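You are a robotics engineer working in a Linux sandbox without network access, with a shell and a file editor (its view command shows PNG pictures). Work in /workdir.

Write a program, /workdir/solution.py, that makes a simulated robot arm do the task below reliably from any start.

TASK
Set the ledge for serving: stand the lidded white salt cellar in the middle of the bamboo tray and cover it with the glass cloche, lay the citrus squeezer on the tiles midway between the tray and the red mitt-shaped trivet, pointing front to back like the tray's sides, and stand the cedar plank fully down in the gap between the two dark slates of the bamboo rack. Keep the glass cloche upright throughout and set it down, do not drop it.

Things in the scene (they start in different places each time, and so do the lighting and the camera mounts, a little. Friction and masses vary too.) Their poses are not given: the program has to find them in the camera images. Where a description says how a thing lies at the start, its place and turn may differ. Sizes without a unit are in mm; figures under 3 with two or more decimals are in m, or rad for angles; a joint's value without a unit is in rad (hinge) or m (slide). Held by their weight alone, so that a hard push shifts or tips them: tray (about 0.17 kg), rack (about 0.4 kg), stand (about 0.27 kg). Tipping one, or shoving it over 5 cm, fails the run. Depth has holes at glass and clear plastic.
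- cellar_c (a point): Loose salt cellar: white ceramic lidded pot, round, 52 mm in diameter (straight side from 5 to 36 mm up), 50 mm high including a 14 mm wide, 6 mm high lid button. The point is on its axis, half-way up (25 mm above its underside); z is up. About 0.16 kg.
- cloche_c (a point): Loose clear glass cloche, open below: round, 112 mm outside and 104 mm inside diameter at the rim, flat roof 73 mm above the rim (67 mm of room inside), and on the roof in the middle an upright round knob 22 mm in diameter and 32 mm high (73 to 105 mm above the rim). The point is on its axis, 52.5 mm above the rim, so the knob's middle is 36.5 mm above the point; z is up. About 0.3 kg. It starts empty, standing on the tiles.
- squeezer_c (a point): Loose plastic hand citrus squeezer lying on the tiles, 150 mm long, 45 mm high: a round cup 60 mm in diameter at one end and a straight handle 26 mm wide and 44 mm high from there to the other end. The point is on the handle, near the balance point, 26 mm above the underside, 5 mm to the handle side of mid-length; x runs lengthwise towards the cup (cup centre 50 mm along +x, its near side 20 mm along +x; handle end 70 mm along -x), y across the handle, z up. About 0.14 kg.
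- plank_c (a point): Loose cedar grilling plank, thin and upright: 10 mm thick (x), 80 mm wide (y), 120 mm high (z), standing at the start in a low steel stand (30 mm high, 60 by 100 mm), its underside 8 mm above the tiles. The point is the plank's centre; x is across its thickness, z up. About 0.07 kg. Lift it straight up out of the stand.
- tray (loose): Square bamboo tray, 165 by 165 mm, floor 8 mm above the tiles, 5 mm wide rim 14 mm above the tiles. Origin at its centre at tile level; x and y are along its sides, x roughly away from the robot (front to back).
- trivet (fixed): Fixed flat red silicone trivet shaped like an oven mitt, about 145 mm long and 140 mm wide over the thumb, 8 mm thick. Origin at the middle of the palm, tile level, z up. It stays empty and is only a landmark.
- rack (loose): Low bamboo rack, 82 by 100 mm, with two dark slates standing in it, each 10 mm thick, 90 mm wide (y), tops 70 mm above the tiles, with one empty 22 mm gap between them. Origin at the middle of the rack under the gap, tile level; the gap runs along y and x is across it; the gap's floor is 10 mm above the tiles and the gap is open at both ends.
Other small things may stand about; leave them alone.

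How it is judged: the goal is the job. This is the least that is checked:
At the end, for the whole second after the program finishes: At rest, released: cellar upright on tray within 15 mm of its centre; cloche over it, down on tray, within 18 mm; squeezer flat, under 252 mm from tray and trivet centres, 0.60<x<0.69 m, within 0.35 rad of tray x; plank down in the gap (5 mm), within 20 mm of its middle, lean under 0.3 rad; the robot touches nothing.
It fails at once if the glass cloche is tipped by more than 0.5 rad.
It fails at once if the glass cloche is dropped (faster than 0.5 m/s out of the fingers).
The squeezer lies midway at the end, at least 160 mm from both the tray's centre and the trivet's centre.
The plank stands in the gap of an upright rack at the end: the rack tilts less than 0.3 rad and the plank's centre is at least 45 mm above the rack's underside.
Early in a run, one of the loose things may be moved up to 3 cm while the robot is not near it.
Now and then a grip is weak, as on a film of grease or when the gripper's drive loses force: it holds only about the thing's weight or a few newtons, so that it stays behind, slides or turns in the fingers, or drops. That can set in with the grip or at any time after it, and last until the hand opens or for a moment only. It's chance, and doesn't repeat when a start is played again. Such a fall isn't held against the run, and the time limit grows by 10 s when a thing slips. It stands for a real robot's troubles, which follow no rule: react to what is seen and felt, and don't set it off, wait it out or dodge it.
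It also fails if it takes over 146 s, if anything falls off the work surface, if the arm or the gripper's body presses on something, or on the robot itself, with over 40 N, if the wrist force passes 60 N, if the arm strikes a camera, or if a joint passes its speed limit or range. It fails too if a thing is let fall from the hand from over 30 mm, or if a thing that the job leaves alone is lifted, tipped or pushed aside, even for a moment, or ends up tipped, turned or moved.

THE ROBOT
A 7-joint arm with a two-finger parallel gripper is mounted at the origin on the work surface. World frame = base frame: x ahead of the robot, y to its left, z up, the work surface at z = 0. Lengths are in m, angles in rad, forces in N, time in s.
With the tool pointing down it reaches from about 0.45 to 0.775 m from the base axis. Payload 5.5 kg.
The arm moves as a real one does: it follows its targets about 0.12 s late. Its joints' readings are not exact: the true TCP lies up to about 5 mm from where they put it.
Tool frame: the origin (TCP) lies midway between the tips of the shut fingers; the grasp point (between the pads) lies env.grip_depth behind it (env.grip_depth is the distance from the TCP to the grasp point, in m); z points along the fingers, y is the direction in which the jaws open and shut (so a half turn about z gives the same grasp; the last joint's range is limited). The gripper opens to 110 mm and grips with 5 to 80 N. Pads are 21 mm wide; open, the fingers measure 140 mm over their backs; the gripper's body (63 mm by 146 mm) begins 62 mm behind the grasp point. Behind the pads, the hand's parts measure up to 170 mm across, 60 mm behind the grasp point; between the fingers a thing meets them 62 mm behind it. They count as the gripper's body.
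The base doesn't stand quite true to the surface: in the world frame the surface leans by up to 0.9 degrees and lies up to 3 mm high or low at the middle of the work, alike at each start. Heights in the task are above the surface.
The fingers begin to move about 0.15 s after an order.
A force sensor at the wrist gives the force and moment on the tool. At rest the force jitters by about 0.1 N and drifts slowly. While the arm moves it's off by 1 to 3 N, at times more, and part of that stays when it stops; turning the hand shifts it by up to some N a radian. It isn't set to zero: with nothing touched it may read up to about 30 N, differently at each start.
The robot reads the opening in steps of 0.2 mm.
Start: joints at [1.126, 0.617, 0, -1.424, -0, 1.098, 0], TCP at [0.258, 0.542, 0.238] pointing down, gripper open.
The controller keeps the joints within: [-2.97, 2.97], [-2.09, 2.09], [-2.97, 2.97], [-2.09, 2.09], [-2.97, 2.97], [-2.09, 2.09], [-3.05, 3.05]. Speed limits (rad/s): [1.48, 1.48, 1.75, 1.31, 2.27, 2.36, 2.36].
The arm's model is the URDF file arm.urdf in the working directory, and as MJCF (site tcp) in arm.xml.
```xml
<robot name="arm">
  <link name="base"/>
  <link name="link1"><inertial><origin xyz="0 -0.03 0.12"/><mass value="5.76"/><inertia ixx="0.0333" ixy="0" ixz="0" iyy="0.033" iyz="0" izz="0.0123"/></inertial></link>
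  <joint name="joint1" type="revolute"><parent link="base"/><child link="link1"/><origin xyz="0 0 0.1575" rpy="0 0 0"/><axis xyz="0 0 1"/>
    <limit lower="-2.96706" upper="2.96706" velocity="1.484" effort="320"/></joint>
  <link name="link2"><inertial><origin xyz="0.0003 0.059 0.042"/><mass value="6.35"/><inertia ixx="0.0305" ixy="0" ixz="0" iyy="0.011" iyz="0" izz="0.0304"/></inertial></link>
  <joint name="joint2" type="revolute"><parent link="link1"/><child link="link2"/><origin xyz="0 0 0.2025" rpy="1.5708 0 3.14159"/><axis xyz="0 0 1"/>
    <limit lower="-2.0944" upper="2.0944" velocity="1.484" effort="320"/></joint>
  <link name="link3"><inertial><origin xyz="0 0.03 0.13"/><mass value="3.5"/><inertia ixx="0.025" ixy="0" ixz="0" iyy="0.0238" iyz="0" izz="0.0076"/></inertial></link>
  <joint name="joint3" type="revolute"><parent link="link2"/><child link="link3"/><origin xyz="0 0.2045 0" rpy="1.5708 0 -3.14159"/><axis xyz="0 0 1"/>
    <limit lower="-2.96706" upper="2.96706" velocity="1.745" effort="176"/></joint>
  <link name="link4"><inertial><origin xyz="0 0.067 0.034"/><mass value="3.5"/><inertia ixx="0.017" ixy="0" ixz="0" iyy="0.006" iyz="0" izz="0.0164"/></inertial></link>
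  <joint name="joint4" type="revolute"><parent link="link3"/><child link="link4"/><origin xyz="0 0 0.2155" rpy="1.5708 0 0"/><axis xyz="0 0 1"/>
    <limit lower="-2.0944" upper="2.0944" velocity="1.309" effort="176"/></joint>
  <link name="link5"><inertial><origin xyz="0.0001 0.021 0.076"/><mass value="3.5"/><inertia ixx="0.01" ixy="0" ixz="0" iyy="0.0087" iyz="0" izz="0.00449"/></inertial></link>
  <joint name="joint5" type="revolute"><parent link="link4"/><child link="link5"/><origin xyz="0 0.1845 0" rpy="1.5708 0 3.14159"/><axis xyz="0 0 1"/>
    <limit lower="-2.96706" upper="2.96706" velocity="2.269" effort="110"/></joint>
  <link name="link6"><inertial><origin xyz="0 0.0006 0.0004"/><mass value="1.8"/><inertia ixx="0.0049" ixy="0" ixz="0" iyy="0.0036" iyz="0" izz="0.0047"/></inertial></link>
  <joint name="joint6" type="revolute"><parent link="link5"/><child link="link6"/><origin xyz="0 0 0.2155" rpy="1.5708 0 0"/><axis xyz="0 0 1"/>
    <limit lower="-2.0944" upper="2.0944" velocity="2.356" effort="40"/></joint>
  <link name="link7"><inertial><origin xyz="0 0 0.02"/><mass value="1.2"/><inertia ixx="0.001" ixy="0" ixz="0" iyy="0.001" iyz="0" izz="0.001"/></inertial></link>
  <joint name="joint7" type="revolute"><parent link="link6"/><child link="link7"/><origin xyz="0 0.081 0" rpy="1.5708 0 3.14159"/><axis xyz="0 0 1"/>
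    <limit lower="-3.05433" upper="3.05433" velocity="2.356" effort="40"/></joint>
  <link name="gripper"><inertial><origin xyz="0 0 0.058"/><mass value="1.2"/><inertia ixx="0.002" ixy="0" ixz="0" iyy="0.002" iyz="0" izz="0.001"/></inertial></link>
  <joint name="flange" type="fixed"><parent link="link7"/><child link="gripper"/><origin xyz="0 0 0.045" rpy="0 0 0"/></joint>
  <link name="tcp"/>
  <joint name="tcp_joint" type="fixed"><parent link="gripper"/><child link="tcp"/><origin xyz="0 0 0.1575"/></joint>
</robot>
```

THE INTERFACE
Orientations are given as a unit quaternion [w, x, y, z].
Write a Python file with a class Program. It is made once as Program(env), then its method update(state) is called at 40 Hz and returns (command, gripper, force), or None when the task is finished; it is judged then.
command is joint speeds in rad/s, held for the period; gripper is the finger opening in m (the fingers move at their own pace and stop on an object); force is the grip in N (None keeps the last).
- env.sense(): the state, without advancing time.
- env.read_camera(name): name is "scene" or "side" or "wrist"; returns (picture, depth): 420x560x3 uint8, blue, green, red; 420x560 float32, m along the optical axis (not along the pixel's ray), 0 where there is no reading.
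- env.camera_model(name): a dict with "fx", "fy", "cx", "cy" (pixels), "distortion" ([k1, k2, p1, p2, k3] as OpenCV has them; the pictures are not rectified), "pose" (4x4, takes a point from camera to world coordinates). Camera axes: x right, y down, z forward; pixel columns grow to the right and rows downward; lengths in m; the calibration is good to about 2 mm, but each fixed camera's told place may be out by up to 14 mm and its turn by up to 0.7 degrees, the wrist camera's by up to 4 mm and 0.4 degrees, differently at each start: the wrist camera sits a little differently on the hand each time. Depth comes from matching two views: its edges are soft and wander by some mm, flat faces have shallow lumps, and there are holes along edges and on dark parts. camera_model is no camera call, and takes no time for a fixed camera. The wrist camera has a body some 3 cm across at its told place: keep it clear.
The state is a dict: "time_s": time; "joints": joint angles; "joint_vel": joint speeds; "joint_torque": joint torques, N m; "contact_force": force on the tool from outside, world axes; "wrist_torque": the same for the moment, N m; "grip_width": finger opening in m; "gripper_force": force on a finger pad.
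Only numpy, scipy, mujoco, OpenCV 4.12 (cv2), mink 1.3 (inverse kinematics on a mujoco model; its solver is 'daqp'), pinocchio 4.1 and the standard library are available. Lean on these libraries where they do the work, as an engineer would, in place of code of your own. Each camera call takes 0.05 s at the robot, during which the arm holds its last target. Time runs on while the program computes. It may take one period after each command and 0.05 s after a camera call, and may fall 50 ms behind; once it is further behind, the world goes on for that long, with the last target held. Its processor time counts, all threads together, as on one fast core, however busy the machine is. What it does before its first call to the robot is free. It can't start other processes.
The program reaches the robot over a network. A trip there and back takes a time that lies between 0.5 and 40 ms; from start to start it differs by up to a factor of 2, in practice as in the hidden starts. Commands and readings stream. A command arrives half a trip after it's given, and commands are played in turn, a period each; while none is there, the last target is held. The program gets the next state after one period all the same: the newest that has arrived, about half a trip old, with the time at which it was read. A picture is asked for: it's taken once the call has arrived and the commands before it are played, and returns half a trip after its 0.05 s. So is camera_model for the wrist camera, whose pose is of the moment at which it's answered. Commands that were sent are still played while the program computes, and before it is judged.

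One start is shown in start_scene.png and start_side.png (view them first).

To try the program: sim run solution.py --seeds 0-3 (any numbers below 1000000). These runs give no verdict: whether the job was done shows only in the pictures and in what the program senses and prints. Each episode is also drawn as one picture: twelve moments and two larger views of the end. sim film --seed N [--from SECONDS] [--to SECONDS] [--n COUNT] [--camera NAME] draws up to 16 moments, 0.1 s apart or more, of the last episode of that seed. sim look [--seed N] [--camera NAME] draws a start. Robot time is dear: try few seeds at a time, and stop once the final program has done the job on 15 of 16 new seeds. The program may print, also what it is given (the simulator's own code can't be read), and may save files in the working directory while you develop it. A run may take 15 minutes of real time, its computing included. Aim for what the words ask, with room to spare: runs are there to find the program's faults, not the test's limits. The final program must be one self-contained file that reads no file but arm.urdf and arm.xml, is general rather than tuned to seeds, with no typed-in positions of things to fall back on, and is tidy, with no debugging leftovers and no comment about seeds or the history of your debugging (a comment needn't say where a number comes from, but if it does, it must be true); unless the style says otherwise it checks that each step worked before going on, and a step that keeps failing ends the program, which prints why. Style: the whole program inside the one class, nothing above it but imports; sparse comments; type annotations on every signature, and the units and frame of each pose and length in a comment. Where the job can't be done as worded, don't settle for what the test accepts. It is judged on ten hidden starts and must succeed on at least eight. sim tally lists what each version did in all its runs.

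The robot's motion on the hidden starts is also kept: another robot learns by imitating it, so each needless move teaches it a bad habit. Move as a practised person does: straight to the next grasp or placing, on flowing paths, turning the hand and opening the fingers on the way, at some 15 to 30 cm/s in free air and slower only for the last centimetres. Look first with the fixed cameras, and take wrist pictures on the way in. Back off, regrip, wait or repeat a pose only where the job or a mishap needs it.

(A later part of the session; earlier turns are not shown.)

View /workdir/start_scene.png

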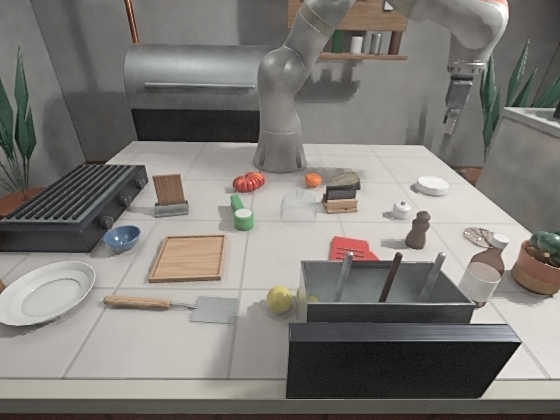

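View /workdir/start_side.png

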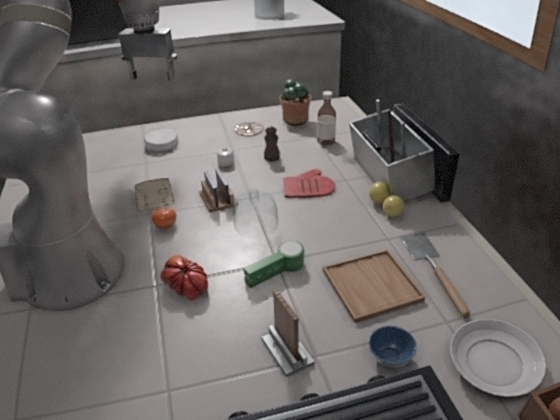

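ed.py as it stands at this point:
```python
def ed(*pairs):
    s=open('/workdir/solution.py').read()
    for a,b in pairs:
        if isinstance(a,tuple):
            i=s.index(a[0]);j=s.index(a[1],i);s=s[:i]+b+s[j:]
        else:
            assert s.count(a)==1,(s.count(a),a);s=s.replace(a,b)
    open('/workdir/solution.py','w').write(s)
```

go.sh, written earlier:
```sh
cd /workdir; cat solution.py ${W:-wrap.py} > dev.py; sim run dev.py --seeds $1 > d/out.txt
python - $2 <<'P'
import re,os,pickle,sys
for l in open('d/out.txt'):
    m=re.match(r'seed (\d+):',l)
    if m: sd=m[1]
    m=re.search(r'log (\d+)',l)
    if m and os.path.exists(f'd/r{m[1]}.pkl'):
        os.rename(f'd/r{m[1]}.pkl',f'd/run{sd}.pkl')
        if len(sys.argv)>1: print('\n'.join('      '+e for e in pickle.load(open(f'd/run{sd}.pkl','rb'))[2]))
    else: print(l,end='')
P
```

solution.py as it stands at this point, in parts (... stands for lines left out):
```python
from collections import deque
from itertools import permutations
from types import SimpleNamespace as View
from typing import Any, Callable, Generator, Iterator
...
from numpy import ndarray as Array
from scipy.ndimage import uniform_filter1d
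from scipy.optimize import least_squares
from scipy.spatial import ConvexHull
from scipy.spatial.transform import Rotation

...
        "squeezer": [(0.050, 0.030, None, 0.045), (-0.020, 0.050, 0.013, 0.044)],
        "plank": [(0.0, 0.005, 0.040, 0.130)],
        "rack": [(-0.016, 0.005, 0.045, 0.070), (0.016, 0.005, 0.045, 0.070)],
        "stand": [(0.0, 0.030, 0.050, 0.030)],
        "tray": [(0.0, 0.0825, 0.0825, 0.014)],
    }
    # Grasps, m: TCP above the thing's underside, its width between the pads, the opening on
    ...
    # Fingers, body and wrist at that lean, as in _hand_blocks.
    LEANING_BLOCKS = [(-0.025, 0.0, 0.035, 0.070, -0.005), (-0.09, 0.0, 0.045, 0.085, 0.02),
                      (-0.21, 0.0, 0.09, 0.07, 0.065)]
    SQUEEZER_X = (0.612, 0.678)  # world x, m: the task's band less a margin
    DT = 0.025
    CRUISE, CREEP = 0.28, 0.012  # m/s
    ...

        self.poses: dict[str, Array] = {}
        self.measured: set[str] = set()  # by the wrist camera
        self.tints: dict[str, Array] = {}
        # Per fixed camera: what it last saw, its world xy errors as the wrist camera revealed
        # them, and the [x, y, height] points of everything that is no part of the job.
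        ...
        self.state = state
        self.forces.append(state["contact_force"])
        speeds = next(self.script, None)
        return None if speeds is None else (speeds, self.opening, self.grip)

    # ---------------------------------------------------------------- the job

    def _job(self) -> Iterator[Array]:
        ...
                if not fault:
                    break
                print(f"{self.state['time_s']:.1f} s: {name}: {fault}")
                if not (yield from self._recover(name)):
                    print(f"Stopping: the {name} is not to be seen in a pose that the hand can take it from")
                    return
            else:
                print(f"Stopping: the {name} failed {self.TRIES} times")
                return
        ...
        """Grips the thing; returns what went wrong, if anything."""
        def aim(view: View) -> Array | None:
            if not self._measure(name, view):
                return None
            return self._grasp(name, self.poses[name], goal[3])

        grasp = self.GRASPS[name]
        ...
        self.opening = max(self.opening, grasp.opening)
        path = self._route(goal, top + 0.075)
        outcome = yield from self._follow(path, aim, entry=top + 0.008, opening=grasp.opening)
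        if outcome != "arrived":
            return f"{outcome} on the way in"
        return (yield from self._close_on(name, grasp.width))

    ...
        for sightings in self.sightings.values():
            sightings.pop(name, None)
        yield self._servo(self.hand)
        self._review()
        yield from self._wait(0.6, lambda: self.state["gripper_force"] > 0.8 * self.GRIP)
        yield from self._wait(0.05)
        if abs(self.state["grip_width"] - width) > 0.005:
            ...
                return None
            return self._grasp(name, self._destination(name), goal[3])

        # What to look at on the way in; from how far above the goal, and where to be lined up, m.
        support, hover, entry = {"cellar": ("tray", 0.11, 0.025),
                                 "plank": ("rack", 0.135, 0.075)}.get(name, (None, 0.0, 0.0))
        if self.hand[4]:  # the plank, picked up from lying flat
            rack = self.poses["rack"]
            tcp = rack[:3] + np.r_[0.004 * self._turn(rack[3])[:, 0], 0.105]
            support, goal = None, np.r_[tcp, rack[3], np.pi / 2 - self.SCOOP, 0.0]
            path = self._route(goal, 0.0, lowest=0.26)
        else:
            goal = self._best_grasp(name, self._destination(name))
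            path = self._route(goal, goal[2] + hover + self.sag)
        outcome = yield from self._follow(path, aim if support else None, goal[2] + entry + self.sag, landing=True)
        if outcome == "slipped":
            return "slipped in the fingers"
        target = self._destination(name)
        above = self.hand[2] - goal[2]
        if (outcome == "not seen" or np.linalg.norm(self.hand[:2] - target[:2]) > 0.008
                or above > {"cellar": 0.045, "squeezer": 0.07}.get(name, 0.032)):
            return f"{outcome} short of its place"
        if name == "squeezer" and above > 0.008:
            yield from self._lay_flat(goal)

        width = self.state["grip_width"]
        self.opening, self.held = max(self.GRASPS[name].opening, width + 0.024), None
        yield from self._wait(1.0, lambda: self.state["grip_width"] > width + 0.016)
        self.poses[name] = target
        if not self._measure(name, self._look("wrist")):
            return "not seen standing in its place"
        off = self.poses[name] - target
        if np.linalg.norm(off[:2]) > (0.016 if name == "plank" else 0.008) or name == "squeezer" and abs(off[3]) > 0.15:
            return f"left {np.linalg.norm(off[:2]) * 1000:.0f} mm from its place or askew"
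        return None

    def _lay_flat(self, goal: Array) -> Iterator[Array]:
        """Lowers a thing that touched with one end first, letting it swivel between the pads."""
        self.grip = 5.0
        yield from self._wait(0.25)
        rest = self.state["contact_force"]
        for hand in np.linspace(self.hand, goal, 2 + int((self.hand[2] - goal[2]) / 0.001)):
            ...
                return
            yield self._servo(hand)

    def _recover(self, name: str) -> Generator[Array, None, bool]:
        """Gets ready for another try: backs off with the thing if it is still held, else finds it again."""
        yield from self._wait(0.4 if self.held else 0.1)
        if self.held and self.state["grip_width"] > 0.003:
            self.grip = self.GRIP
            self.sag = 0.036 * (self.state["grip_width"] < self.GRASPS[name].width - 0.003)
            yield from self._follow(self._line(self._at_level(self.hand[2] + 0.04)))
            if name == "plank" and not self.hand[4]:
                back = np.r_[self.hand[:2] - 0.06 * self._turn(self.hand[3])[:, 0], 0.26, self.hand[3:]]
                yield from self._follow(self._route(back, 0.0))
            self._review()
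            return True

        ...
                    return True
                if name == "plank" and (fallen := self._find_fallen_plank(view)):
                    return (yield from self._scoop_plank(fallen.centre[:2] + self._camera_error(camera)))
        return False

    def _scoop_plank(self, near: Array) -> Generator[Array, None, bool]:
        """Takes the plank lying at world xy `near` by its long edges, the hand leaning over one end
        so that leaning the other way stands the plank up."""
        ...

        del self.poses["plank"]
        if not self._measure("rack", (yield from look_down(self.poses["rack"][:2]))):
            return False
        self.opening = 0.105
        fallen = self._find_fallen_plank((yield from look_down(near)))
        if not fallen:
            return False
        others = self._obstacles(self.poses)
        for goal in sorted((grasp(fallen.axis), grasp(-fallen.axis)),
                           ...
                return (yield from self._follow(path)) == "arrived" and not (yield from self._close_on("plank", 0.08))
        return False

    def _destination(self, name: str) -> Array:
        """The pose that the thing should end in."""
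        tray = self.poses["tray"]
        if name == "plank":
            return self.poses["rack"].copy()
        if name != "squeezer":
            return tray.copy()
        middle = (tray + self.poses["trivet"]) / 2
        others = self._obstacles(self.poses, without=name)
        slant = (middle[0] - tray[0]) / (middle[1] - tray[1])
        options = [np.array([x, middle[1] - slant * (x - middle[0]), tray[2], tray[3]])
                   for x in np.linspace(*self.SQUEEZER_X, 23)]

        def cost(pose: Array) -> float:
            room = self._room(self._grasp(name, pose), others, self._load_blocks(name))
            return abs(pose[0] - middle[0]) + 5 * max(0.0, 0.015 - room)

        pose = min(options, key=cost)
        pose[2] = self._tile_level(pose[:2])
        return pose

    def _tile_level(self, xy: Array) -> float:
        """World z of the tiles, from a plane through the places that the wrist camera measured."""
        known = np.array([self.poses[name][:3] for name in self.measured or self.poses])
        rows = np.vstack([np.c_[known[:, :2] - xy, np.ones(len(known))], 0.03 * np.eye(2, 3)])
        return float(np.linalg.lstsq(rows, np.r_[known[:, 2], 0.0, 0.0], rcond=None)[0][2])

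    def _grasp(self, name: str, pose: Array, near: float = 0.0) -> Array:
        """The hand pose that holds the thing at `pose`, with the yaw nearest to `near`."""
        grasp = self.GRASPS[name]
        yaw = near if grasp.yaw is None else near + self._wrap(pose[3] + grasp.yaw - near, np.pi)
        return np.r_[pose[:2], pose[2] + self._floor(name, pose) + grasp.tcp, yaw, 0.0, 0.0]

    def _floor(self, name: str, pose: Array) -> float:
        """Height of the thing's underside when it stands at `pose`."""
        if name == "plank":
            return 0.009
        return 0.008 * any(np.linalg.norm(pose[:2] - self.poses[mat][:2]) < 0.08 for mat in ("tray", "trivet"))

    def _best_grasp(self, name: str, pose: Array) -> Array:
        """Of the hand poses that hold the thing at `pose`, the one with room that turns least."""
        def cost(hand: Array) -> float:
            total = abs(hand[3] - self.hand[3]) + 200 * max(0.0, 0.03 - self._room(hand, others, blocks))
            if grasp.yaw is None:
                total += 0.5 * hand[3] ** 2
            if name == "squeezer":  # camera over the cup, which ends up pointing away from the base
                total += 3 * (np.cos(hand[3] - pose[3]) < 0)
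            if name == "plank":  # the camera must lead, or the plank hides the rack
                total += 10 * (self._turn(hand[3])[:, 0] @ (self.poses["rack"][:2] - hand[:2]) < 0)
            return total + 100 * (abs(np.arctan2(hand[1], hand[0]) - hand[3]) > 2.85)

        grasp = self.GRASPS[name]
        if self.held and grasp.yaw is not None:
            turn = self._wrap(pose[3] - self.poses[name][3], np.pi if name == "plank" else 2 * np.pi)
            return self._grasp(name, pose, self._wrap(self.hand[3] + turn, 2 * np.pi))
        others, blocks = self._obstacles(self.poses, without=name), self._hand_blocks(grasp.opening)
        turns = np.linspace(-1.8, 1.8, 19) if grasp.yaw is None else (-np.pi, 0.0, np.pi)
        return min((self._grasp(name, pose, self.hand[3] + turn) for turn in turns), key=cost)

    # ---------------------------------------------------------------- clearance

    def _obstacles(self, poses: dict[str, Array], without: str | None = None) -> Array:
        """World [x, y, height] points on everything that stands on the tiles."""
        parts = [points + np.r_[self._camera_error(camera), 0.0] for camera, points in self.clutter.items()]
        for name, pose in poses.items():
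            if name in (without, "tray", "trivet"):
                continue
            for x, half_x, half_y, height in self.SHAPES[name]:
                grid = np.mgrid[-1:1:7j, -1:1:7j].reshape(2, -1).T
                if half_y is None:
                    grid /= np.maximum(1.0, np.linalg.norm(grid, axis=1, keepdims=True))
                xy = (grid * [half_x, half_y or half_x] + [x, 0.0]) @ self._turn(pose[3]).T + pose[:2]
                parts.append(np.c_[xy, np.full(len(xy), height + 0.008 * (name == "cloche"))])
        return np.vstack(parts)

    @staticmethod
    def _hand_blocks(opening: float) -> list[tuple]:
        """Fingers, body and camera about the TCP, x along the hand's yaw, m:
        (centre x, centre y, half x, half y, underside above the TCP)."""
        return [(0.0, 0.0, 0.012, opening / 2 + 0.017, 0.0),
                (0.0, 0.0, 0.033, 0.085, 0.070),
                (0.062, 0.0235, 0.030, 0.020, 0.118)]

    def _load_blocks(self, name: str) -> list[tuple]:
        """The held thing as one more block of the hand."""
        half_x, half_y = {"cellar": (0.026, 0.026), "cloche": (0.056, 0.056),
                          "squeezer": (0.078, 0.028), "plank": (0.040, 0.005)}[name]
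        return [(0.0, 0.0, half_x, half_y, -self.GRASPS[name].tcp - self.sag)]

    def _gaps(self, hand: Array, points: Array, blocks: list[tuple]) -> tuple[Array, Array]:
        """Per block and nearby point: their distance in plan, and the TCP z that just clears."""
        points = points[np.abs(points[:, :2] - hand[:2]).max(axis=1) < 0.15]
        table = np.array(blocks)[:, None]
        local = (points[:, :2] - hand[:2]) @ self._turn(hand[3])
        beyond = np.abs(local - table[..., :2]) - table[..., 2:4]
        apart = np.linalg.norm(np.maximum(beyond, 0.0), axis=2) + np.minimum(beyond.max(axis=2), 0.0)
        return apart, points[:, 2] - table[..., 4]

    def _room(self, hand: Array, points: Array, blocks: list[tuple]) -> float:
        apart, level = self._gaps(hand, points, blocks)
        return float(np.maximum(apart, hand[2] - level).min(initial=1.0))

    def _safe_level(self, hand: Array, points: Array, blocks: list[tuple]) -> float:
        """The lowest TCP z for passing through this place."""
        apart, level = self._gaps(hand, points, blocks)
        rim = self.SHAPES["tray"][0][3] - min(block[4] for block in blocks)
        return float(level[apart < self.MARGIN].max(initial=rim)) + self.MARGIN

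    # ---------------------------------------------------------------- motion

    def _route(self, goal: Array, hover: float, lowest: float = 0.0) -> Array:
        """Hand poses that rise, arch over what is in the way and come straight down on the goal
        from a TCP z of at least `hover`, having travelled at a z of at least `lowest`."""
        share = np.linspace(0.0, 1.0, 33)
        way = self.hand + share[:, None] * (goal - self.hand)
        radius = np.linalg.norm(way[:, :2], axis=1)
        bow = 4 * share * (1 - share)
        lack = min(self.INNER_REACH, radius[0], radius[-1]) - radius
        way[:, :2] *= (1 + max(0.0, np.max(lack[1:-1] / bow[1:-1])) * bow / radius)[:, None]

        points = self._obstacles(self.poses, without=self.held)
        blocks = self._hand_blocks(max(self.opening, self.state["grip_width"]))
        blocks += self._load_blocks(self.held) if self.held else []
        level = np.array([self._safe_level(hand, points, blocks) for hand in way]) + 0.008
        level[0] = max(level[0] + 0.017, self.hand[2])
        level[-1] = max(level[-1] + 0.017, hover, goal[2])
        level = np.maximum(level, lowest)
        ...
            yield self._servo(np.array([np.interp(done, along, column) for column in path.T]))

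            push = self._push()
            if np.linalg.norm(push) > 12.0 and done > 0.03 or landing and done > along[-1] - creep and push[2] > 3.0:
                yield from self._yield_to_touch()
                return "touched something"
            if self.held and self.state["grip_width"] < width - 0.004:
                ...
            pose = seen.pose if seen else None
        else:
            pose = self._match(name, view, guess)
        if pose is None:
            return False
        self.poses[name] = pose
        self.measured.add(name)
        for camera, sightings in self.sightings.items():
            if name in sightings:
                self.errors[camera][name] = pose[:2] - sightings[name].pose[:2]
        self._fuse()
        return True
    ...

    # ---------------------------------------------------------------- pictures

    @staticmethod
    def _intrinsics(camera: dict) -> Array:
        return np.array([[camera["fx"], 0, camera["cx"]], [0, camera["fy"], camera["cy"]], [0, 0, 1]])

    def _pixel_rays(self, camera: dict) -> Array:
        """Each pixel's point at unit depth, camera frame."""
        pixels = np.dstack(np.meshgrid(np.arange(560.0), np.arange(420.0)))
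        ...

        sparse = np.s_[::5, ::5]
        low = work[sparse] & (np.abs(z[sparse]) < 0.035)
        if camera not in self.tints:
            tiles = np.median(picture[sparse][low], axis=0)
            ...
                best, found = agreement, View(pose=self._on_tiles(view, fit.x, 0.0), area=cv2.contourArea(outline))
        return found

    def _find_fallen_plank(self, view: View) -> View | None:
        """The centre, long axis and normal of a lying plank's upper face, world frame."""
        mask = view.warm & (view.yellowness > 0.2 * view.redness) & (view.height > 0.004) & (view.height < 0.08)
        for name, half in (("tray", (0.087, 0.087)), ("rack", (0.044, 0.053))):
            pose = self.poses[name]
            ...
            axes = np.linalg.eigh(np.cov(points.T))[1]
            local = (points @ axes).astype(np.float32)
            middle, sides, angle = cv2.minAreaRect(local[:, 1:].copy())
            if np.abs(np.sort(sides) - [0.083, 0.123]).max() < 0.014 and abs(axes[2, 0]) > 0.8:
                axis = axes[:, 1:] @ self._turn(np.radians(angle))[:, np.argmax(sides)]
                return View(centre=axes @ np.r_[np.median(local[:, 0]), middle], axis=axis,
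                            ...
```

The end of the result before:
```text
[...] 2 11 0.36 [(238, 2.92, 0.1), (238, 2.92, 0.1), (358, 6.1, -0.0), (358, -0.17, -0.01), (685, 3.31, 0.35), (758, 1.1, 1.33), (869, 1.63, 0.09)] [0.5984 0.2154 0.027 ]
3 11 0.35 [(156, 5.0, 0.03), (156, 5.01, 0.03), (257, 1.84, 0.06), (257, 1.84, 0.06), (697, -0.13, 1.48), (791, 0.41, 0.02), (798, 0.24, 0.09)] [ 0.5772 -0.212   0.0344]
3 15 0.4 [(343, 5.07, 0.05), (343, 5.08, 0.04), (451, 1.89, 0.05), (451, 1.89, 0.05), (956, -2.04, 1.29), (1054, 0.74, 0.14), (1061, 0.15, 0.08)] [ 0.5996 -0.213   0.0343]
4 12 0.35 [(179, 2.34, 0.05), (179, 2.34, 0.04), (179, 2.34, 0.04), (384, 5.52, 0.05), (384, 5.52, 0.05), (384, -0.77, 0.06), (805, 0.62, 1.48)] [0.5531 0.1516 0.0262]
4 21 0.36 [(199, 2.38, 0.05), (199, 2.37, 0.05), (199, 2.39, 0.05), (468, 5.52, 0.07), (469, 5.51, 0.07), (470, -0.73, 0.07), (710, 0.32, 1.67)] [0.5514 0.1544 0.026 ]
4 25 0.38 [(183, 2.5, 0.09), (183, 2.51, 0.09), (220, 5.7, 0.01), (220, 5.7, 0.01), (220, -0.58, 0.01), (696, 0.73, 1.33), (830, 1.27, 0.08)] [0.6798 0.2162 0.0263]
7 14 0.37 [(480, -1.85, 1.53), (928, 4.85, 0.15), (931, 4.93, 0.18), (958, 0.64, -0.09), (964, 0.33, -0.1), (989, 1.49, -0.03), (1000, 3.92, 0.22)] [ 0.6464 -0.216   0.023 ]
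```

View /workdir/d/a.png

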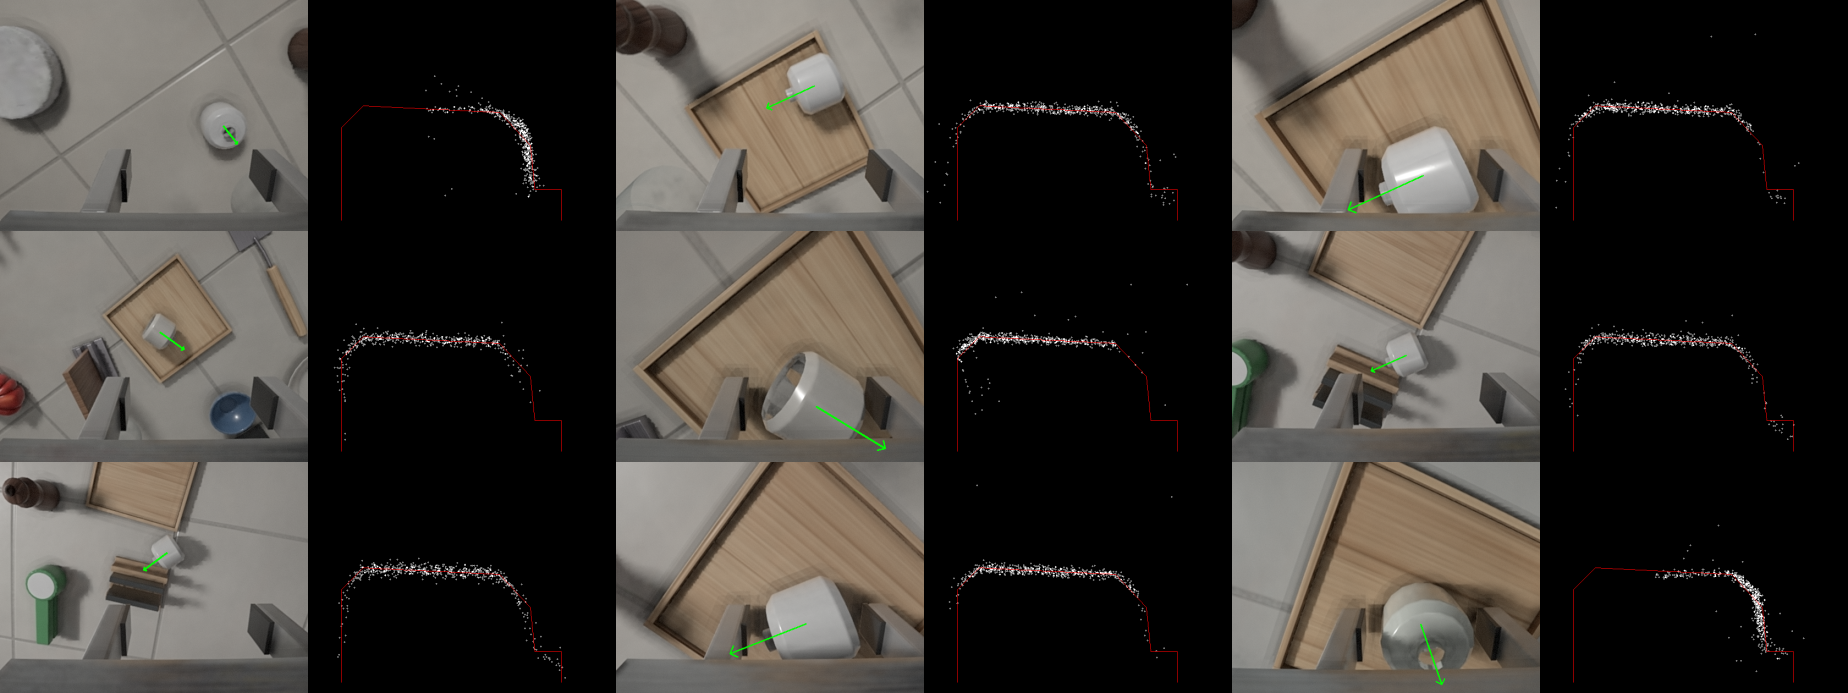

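```bash
cd /workdir; python - <<'E'
from ed import ed
ed(('from scipy.spatial import ConvexHull','from scipy.spatial import ConvexHull, KDTree'),
('        "stand": [(0.0, 0.030, 0.050, 0.030)],\n','        "rack base": [(0.0, 0.041, 0.050, 0.010), (0.0, 0.030, 0.050, 0.035)],\n        "stand": [(0.0, 0.030, 0.050, 0.008), (0.0, 0.015, 0.050, 0.030)],\n        "trivet": [(0.0, 0.085, None, 0.008)],\n'),
(('    SCOOP =','    SQUEEZER_X'),'''    # Things that can be stood up after a fall, m: what they stand on, the width gripped, the opening
    # on the way in, and the gripped point's final height and its distance behind the TCP.
    SCOOPS = {
        "cellar": View(support="tray", width=0.052, opening=0.074, height=0.030, depth=0.006),
        "plank": View(support="rack", width=0.080, opening=0.098, height=0.105, depth=0.0),
    }
'''),
(('        # What to look at on the way in','    def _lay_flat'),'''        # What to look at on the way in; from how far above the goal, and where to be lined up, m.
        support, hover, entry = {"cellar": ("tray", 0.11, 0.025),
                                 "plank": ("rack", 0.135, 0.075)}.get(name, (None, 0.0, 0.0))
        goal = self._best_grasp(name, self._destination(name))
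        path = self._route(goal, goal[2] + hover + self.sag)
        outcome = yield from self._follow(path, aim if support else None, goal[2] + entry + self.sag, landing=True)
        if outcome == "slipped":
            return "slipped in the fingers"
        target = self._destination(name)
        goal = self._grasp(name, target, goal[3])
        above = self.hand[2] - goal[2]
        if (outcome == "not seen" or np.linalg.norm(self.hand[:2] - goal[:2]) > 0.008
                or above > {"cellar": 0.045, "squeezer": 0.07}.get(name, 0.03)):
            return f"{outcome} short of its place"
        if name == "squeezer" and above > 0.008:
            yield from self._lay_flat(goal)

        yield from self._release(self.GRASPS[name].opening)
        self.poses[name] = target
        if not self._measure(name, self._look("wrist")):
            return "not seen standing in its place"
        return None if self._in_place(name) else "left off its place"

    def _release(self, opening: float) -> Iterator[Array]:
        self.opening, self.held = opening, None
        yield from self._wait(1.0, lambda: self.state["grip_width"] > opening - 0.014)

    def _in_place(self, name: str) -> bool:
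        target = self._destination(name)
        off = self.poses[name] - target
        if name == "plank":  # it is located by its top edge, which may lean
            return bool(np.all(np.abs(off[:2] @ self._turn(target[3])) < [0.020, 0.012]))
        if name == "squeezer":
            return bool(np.linalg.norm(off[:2]) < 0.006 and abs(self._wrap(off[3], 2 * np.pi)) < 0.15)
        return bool(np.linalg.norm(off[:2]) < 0.008)

'''),
(('            if name == "plank" and not self.hand[4]:','    def _destination'),'''            if name == "plank":
                back = np.r_[self.hand[:2] - 0.06 * self._turn(self.hand[3])[:, 0], 0.26, self.hand[3:]]
                yield from self._follow(self._route(back, 0.0))
            self._review()
            return True

        yield from self._release(max(self.GRASPS[name].opening, min(0.11, self.state["grip_width"] + 0.02)))
        seen = yield from self._search(name)
        if seen and seen.fallen:
            return (yield from self._stand_up(name, seen.pose[:2]))
        if seen:
            self.poses[name] = seen.pose
        return seen is not None

    def _search(self, name: str) -> Generator[Array, None, View | None]:
        """Tries every camera for a lost thing: as the hand is, from higher up, and from over its last place."""
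        for viewpoint in (None, self._at_level(0.28), np.r_[self.poses[name][:2], 0.3, self.hand[3:]]):
            if viewpoint is not None:
                yield from self._follow(self._route(viewpoint, 0.0))
            for camera in ("wrist", "scene", "side"):
                view = self._look(camera)
                fallen = self._find_fallen(name, view)
                if seen := fallen or self._find(name, view):
                    return View(pose=self._corrected(seen.pose, camera), fallen=fallen is not None)
        return None

    def _look_down(self, xy: Array) -> Generator[Array, None, View]:
        """A wrist picture from over this world xy, the camera outermost."""
        yield from self._follow(self._route(np.r_[xy, 0.21, np.arctan2(xy[1], xy[0]), 0.0, 0.0], 0.0, lowest=0.21))
        return self._look("wrist")

    def _stand_up(self, name: str, near: Array) -> Generator[Array, None, bool]:
        """Takes the thing lying at world xy `near` with the hand leaning over its top end, then leans
        a quarter turn the other way to stand it in its place."""
        scoop = self.SCOOPS[name]
        del self.poses[name]
        self.opening = scoop.opening
        if not self._measure(scoop.support, (yield from self._look_down(self.poses[scoop.support][:2]))):
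            return False
        fallen = self._find_fallen(name, (yield from self._look_down(near)))
        if not fallen:
            return False

        options = []
        for (point, top), side, lean in product(fallen.holds, (1, -1), (0.8, 0.6, 1.0, 0.4)):
            fingers = -np.sin(lean) * top - np.cos(lean) * fallen.face
            jaws = side * np.cross(top, fallen.face)
            angles = Rotation.from_matrix(np.c_[np.cross(fingers, jaws), jaws, -fingers]).as_euler("ZYX")
            # The camera may be lowermost only in the smaller of the two leans, or high over the rack.
            if (side > 0 and lean > 0.5) if name == "plank" else side * (lean - 0.8) >= 0:
                options.append(np.r_[point + scoop.depth * fingers, angles])
        path = self._leaning_route(options, 0.15)
        if path is None or (yield from self._follow(path)) != "arrived":
            return False
        if (yield from self._close_on(name, scoop.width)):
            return False

        target = self._destination(name)
        side = -np.sign(self.hand[4])
        fingers = Rotation.from_euler("ZYX", self.hand[3:]).apply([0.0, 0.0, -1.0])
        lean = side * np.arcsin(-fingers @ fallen.face)
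        options = []
        for yaw in [target[3]] if name == "plank" else np.arange(16) * np.pi / 8:
            ahead = (side * fallen.proud - scoop.depth * np.sin(lean)) * self._turn(yaw)[:, 0]
            options.append(np.r_[target[:3] + np.r_[ahead, scoop.height - scoop.depth * np.cos(lean)], yaw, lean, 0.0])
        path = self._leaning_route(options, 0.26 if name == "plank" else 0.17)
        if path is None:
            return False
        yield from self._follow(path, landing=True)
        if np.linalg.norm(self.hand[:3] - path[-1, :3]) > 0.015:
            return False
        yield from self._release(scoop.opening)
        self.poses[name] = target
        self.stood = self._measure(name, (yield from self._look_down(target[:2]))) and self._in_place(name)
        return True

    def _leaning_route(self, goals: list[Array], lowest: float) -> Array | None:
        """A path to the roomiest of these hand poses that the arm can reach."""
        def room(hand: Array) -> float:
            return min(0.02, self._room(hand, points, self._leaning_blocks(hand[4])))

        points = self._obstacles(self.poses, mats=True)
        for goal in goals:
            bearing = np.arctan2(goal[1], goal[0])
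            goal[3] = bearing + self._wrap(goal[3] - bearing, 2 * np.pi)
        for goal in sorted(goals, key=lambda hand: 0.001 * abs(hand[3] - self.hand[3]) - room(hand)):
            if room(goal) > 0.0 and self._reachable(path := self._route(goal, 0.0, lowest)):
                return path
        return None

'''),
('from itertools import permutations','from itertools import permutations, product'),
(('        pose[2] = self._tile_level','    def _grasp(self'),'''        pose[2] = self._tile_plane() @ np.r_[pose[:2], 1.0]
        return pose

    def _tile_plane(self) -> Array:
        """World z = plane . [x, y, 1] through the places that the wrist camera has measured."""
        known = np.reshape(self.soundings, (-1, 3))
        rows = np.vstack([np.c_[known[:, :2], np.ones(len(known))], 0.03 * np.eye(2, 3)])
        return np.linalg.lstsq(rows, np.r_[known[:, 2], 0.0, 0.0], rcond=None)[0]

'''),
('        self.tints:','        self.soundings: list[Array] = []  # world xyz of the tiles at those things\n        self.tints:'),
('        self.measured.add(name)\n','        self.measured.add(name)\n        self.soundings.append(pose[:3].copy())\n'),
(('    def _obstacles','            for x, half_x, half_y, height in'),'''    def _obstacles(self, poses: dict[str, Array], without: str | None = None, mats: bool = False) -> Array:
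        """World xyz points on top of all that stands on the tiles; tray and trivet only with `mats`."""
        parts = [points + np.r_[self._camera_error(camera), 0.0] for camera, points in self.clutter.items()]
        for name, pose in {**poses, "rack base": poses["rack"]}.items():
            if name == without or (name in ("tray", "trivet") and not mats):
                continue
'''),
('        return np.vstack(parts)\n','''        points, plane = np.vstack(parts), self._tile_plane()
        points[:, 2] += points[:, :2] @ plane[:2] + plane[2]
        return points
'''),
('    def _load_blocks','''    def _leaning_blocks(self, lean: float) -> list[tuple]:
        """The same for a leaning hand and its wrist."""
        span = max(self.opening, self.state["grip_width"] + 0.02) / 2 + 0.016
        # Rounds, m: towards the camera, behind the TCP, across, radius, half width.
        rounds = [(0.0, 0.004, 0.0, 0.010, span), (0.0, 0.025, 0.0, 0.012, span), (0.0, 0.05, 0.0, 0.012, span),
                  (0.0, 0.09, 0.0, 0.034, 0.085), (0.072, 0.137, 0.0235, 0.022, 0.02),
                  (0.0, 0.18, 0.0, 0.05, 0.05), (0.0, 0.283, 0.0, 0.09, 0.09)]
        cos, sin = np.cos(lean), np.sin(lean)
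        return [(x * cos + z * sin, y, radius, half, z * cos - x * sin - radius) for x, z, y, radius, half in rounds]

    def _load_blocks'''),
('        span = max(self.opening, self.state["grip_width"] + 0.02) / 2 + 0.016','        span = (self.SCOOPS[self.held].opening if self.held else self.opening) / 2 + 0.016'),
('        return 0.008 * any(np.linalg.norm(pose[:2] - self.poses[mat][:2]) < 0.08 for mat in ("tray", "trivet"))','''        tray = self.poses["tray"]
        on_tray = np.abs((pose[:2] - tray[:2]) @ self._turn(tray[3])).max() < 0.085
        return 0.008 if on_tray or np.linalg.norm(pose[:2] - self.poses["trivet"][:2]) < 0.065 else 0.0'''),
('''            if np.linalg.norm(push) > 12.0 and done > 0.03 or landing and done > along[-1] - creep and push[2] > 3.0:
''','''            knock = np.linalg.norm(push) > (12.0 if done > 0.09 else 25.0)  # lifting off also changes the force
            if knock or (landing and done > along[-1] - creep and push[2] > 3.0):
'''),
(('    def _find_fallen_plank','        mask = view.warm'),'''    def _find_fallen(self, name: str, view: View) -> View | None:
        """A thing on its side, world frame: its rough pose, its upward `face`, its `holds` as (point to
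        grip, direction of the end that becomes its top), and how `proud` of its middle they lie."""
        if name == "plank":
            return self._find_fallen_plank(view)
        seen = self._find(name, view) if (name, view.camera) == ("cellar", "wrist") else None
        return self._fit_fallen_cellar(view, seen.pose) if seen else None

    def _fit_fallen_cellar(self, view: View, pose: Array) -> View | None:
        """Fits the pot's surface of revolution; None if it stands upright."""
        def misfit(guess: Array) -> Array:
            offsets = points - guess[:3]
            axis = Rotation.from_euler("ZY", guess[3:]).apply([1.0, 0.0, 0.0])
            return profile.query(np.c_[offsets @ axis, np.linalg.norm(np.cross(offsets, axis), axis=1)])[0]

        # Along the axis from the middle of the body, and radius, m.
        corners = np.array([[-22, 0], [-22, 21], [-17, 26], [14, 25], [21, 17], [22, 7], [28, 7], [28, 0]]) / 1000
        profile = KDTree(np.linspace(corners[:-1], corners[1:], 60).reshape(-1, 2))
        mask = (self._around(view, pose, 0.038) & ~view.warm & (view.shade > 0.7)
                & (view.height > 0.02) & (view.height < 0.07))
        points = np.c_[view.x[mask], view.y[mask], view.height[mask] + pose[2]][::1 + mask.sum() // 600]
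        middle = [*pose[:2], np.percentile(points[:, 2], 90) - 0.025]
        starts = [(yaw, 0.0) for yaw in np.arange(6) * np.pi / 3] + [(0.0, -1.5)]
        best = min((least_squares(misfit, [*middle, *angles], x_scale=[0.01] * 3 + [0.3] * 2, loss="soft_l1",
                                  f_scale=0.002, max_nfev=20) for angles in starts), key=lambda fit: fit.cost).x
        lid = Rotation.from_euler("ZY", best[3:]).apply([1.0, 0.0, 0.0]) * [1.0, 1.0, 0.0]
        if np.linalg.norm(lid) < 0.7:
            return None
        return View(pose=pose, face=np.array([0.0, 0.0, 1.0]), holds=[(best[:3], lid / np.linalg.norm(lid))], proud=0.0)

    def _find_fallen_plank(self, view: View) -> View | None:
'''),
(('            if np.abs(np.sort(sides)','        return None\n\n    def _find_clutter'),'''            centre = axes @ np.r_[np.median(local[:, 0]), middle]
            if (np.abs(np.sort(sides) - [0.083, 0.123]).max() < 0.014 and abs(axes[2, 0]) > 0.8
                    and local[:, 0].std() < 0.003 and np.linalg.norm(centre[:2]) > 0.39):
                axis = axes[:, 1:] @ self._turn(np.radians(angle))[:, np.argmax(sides)]
                face = axes[:, 0] * np.sign(axes[2, 0])
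                return View(pose=self._on_tiles(view, centre[:2], 0.0), face=face, proud=0.005,
                            holds=[(centre + 0.035 * top, top) for top in (axis, -axis)])
'''),
('''        if pose is None:
            return False
''','''        if pose is None:
            return False
        if name == "cellar":  # on its side it is higher than its lid
            crown = view.height[self._around(view, pose, 0.016)]
            if np.median(crown) > 0.047 + self._floor(name, pose) and self._fit_fallen_cellar(view, pose):
                return False
'''),
('''    @staticmethod
    def _vertex''','''    @staticmethod
    def _around(view: View, pose: Array, radius: float) -> Array:
        return view.work & (np.hypot(view.x - float(pose[0]), view.y - float(pose[1])) < radius)

    @staticmethod
    def _vertex'''),
# recovery outcome
('''                if not (yield from self._recover(name)):
                    print(f"Stopping: the {name} is not to be seen in a pose that the hand can take it from")
                    return
''','''                outcome = yield from self._recover(name)
                if outcome == "in place":
                    break
                if outcome != "try again":
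                    print(f"Stopping: the {name} {outcome}")
                    return
'''),
('''    def _recover(self, name: str) -> Generator[Array, None, bool]:
        """Gets ready for another try: backs off with the thing if it is still held, else finds it again."""''','''    def _recover(self, name: str) -> Generator[Array, None, str]:
        """Backs off with the thing if it is still held, else finds it again.
        Returns "try again", "in place", or why the job cannot go on."""'''),
('            self._review()\n            return True','            self._review()\n            return "try again"'),
(('        if seen and seen.fallen:','    def _search'),'''        if not seen:
            return "is not to be seen in a pose that the hand can take it from"
        if seen.fallen:
            return (yield from self._stand_up(name, seen.pose[:2]))
        self.poses[name] = seen.pose
        return "try again"

'''),
('near: Array) -> Generator[Array, None, bool]','near: Array) -> Generator[Array, None, str]'),
('[:2]))):\n            return False','[:2]))):\n            return f"has fallen, and the {scoop.support} is not to be seen"'),
('if not fallen:\n            return False','if not fallen:\n            return "has fallen and cannot be made out"'),
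('!= "arrived":\n            return False','!= "arrived":\n            return "has fallen where the hand cannot get at it"'),
('scoop.width)):\n            return False','scoop.width)):\n            return "has fallen and could not be gripped"'),
('if path is None:\n            return False','if path is None:\n            return "cannot be stood up: no room for the leaning hand"'),
('> 0.015:\n            return False','> 0.015:\n            return "slipped or jammed while being stood up"'),
('''        self.stood = self._measure(name, (yield from self._look_down(target[:2]))) and self._in_place(name)
        return True''','''        stands = self._measure(name, (yield from self._look_down(target[:2])))
        return "in place" if stands and self._in_place(name) else "try again"'''),
)
E
echo '{"cellar":[0.7,0.3],"plank":[0.8,0.3]}' > d/plan.json; W=inj.py bash go.sh 2-5 v | grep -v -E "errors|measure (clo|squ)"
```

```text
seed 2: ran (36.11 s, 1.27 s of it while the program computed)
  peaks (forces smoothed over 0.04 s; joint_speed as a share of its limit): {'wrist_N': 14.08, 'joint_speed': 0.85}
  printed:
      1.49 measure cellar True pic 3 [ 0.4222  0.3647 -0.0067  0.    ] d [ -2.7 -11.2  -6.7   0. ] cpu 0.0056
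      2.27 follow arrived [0.4222 0.3647 0.0033 0.926  0.     0.    ] push [ 1.   0.  -0.2] w 0.0799
      2.47 REVIEW moved cloche [0.0093 0.0272 0.     0.    ]
      3.29 INJECT cellar
      3.89 follow slipped [0.596  0.2185 0.1135 0.926  0.     0.    ] push [ 1.9 -0.7  0.7] w 0.0117
      6.20 follow arrived [0.6069 0.2092 0.21   0.332  0.     0.    ] push [ 0.7  0.9 -0.7] w 0.074
      6.27 measure tray True pic 7 [ 0.6008  0.2134 -0.0057 -0.1292] d [-6.2  4.2 -5.7 -9.5] cpu 0.0157
      6.99 follow arrived [0.554  0.2659 0.21   0.4474 0.     0.    ] push [-0.8 -0.   1.4] w 0.074
      9.22 follow arrived [0.5496 0.268  0.0239 0.0104 0.8    0.    ] push [ 1.3  0.1 -1.5] w 0.074
      13.40 follow touched something [ 0.6046  0.2118  0.0196 -0.3927 -0.7708  0.    ] push [-2.3  0.1 11.1] w 0.0512
      15.80 follow arrived [ 0.6008  0.2134  0.21    0.3414 -0.     -0.    ] push [0.4 1.  0.1] w 0.074
      15.87 measure cellar True pic 11 [ 0.5966  0.2161 -0.0057 -0.1292] d [-4.2  2.7 -0.   0. ] cpu 0.0067
      17.38 follow arrived [0.4193 0.2191 0.0745 0.3414 0.     0.    ] push [-0.1  0.6 -0.1] w 0.056
      19.68 follow touched something [0.6006 0.2134 0.0813 0.3414 0.     0.    ] push [-3.  -0.9 19.3] w 0.0217
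      22.87 follow arrived [ 0.3891 -0.2131  0.0146 -0.2885  0.      0.    ] push [-0.1  0.6 -0.1] w 0.056
      25.99 follow touched something [ 0.6119  0.0219  0.0107 -0.1292  0.      0.    ] push [-2.7  0.5 16.8] w 0.026
      28.05 measure plank True pic 20 [ 0.4872 -0.0596 -0.002  -0.4421] d [ -1.5   3.   -2.  -22.2] cpu 0.0076
      28.77 follow arrived [ 0.4872 -0.0596  0.097  -2.0129  0.      0.    ] push [-0.8  0.  -0.6] w 0.056
      30.00 INJECT plank
      30.65 follow slipped [ 0.3994 -0.3142  0.2246 -1.6899  0.      0.    ] push [-2.3 -2.8  1.2] w 0.0004
      32.13 follow arrived [ 0.3994 -0.3142  0.28   -1.6899  0.      0.    ] push [-0.6  0.2  1.6] w 0.056
      33.29 follow arrived [ 0.3899 -0.3419  0.21   -0.72    0.      0.    ] push [ 0.9  0.3 -0.2] w 0.098
      33.35 measure rack True pic 27 [ 0.3877 -0.3351  0.0013 -0.0674] d [-2.2  6.8  1.3 16.7] cpu 0.0075
      34.33 follow arrived [ 0.4589 -0.2216  0.21   -0.4498  0.      0.    ] push [-0.3  0.4  0.3] w 0.098
    3.9 s: cellar: slipped in the fingers
    30.6 s: plank: slipped in the fingers
    Stopping: the plank has fallen where the hand cannot get at it
seed 3: ran (25.42 s, 1.32 s of it while the program computed)
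  peaks (forces smoothed over 0.04 s; joint_speed as a share of its limit): {'wrist_N': 15.96, 'joint_speed': 0.58}
  printed:
      2.77 measure cellar True pic 3 [ 0.469  -0.0366 -0.0026  0.    ] d [-5.5 -0.6 -2.6  0. ] cpu 0.004
      3.55 follow arrived [ 0.469  -0.0366  0.0074  0.926   0.      0.    ] push [-0.5  1.1  0.6] w 0.0799
      4.59 INJECT cellar
      5.06 measure tray True pic 6 [ 0.5975 -0.2117 -0.0017  0.0219] d [-9.4  3.8 -1.7 -0.7] cpu 0.0199
      5.21 follow slipped [ 0.5994 -0.2064  0.1107  0.926   0.      0.    ] push [ 0.9 -2.6  1.1] w 0.0084
      7.25 follow arrived [ 0.5994 -0.2064  0.28    0.926   0.      0.    ] push [-0.  -0.1  0.2] w 0.0799
      8.18 measure cellar True pic 11 [ 0.5603 -0.1647  0.      0.    ] d [ 0.9 -0.2  0.   0. ] cpu 0.2391
      9.28 follow arrived [ 0.5603 -0.1647  0.018   0.726   0.      0.    ] push [-1.7 -0.4 -0.1] w 0.0799
      10.28 measure tray True pic 14 [ 0.5975 -0.2107 -0.0024  0.0206] d [-0.   1.  -0.6 -1.3] cpu 0.0157
      11.25 follow touched something [ 0.5974 -0.2106  0.018   0.726   0.      0.    ] push [-3.9  1.8 19.6] w 0.0512
      11.57 measure cellar True pic 15 [ 0.5985 -0.2092 -0.0013  0.0206] d [1.  1.5 1.1 0. ] cpu 0.004
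      13.73 follow arrived [ 0.3628 -0.3436  0.0805  0.726   0.      0.    ] push [-0.4 -0.2 -0.8] w 0.056
      16.40 follow touched something [ 0.5973 -0.2106  0.0888  0.726   0.      0.    ] push [-2.8  1.1 21.3] w 0.0217
      17.77 measure plank True pic 20 [ 0.4441 -0.1965 -0.     -0.291 ] d [ 4.3  5.7 -0.  49.2] cpu 0.008
      18.50 follow arrived [ 0.4441 -0.1965  0.099   1.2798  0.      0.    ] push [ 0.1  0.2 -0.1] w 0.056
      19.70 INJECT plank
      20.35 follow slipped [0.456  0.0834 0.2176 1.4704 0.     0.    ] push [ 0.3  3.7 -0.2] w 0.0004
      21.86 follow arrived [0.456  0.0834 0.28   1.4704 0.     0.    ] push [ 1.2 -0.2  1.1] w 0.056
      23.49 follow arrived [ 0.4441 -0.1965  0.3     1.4704  0.      0.    ] push [-0.2  0.1 -0.3] w 0.056
    5.2 s: cellar: slipped in the fingers
    20.4 s: plank: slipped in the fingers
    Stopping: the plank is not to be seen in a pose that the hand can take it from
seed 4: ran (12.96 s, 1.21 s of it while the program computed)
  peaks (forces smoothed over 0.04 s; joint_speed as a share of its limit): {'wrist_N': 4.06, 'joint_speed': 0.78}
  printed:
      2.76 measure cellar True pic 3 [ 0.4577 -0.0238 -0.0027  0.    ] d [ 0.9  1.9 -2.7  0. ] cpu 0.0043
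      3.53 follow arrived [ 0.4577 -0.0238  0.0073  0.926   0.      0.    ] push [-1.1  0.8 -0.3] w 0.0799
      4.60 INJECT cellar
      5.28 follow slipped [0.6371 0.1714 0.1178 0.7618 0.     0.    ] push [2.2 1.3 1. ] w 0.0029
      6.92 measure cellar False pic 9 [0.5514 0.1598 0.     0.    ] d [0. 0. 0. 0.] cpu 0.2716
      7.32 follow not seen [0.5599 0.1609 0.1118 0.2213 0.     0.    ] push [ 0.7 -0.5  2.1] w 0.0799
      8.89 follow arrived [0.5599 0.1609 0.28   0.2213 0.     0.    ] push [0.7 0.8 1. ] w 0.1
      10.16 follow arrived [0.6762 0.2139 0.21   0.3064 0.     0.    ] push [ 0.1  0.9 -0.7] w 0.074
      10.22 measure tray True pic 14 [ 0.68    0.2144 -0.0064 -0.1134] d [ 3.8  0.4 -6.4 -1.2] cpu 0.0158
      11.14 follow arrived [0.5588 0.1598 0.21   0.2784 0.     0.    ] push [0.4 0.4 0.7] w 0.074
    5.3 s: cellar: slipped in the fingers
    7.3 s: cellar: not seen on the way in
    Stopping: the cellar has fallen where the hand cannot get at it
seed 5: ran (10.69 s, 0.57 s of it while the program computed)
  peaks (forces smoothed over 0.04 s; joint_speed as a share of its limit): {'wrist_N': 3.15, 'joint_speed': 0.4}
  printed:
      3.08 measure plank True pic 3 [ 0.4734  0.0411 -0.0037  0.263 ] d [-9.1  2.5 -3.7 12.4] cpu 0.0079
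      3.81 follow arrived [ 0.4734  0.0411  0.0953 -1.3078  0.      0.    ] push [ 1.3  0.3 -0.7] w 0.056
      4.03 REVIEW moved cloche [ 0.0187 -0.0132  0.      0.    ]
      5.03 INJECT plank
      5.70 follow slipped [ 0.4465 -0.2446  0.212  -1.5355  0.      0.    ] push [ 0.1 -4.2  1.6] w 0.0004
      7.29 follow arrived [ 0.4465 -0.2446  0.28   -1.5355  0.      0.    ] push [-0.1 -0.6  2.2] w 0.056
      8.97 follow arrived [ 0.4734  0.0411  0.3    -1.5355  0.      0.    ] push [-1.3 -0.4  0.5] w 0.056
    5.7 s: plank: slipped in the fingers
    Stopping: the plank is not to be seen in a pose that the hand can take it from
seed 2 drawn, picture: /workdir/pics/film_43_2.png
seed 3 drawn, picture: /workdir/pics/film_43_3.png
seed 4 drawn, picture: /workdir/pics/film_43_4.png
seed 5 drawn, picture: /workdir/pics/film_43_5.png
4 run
```

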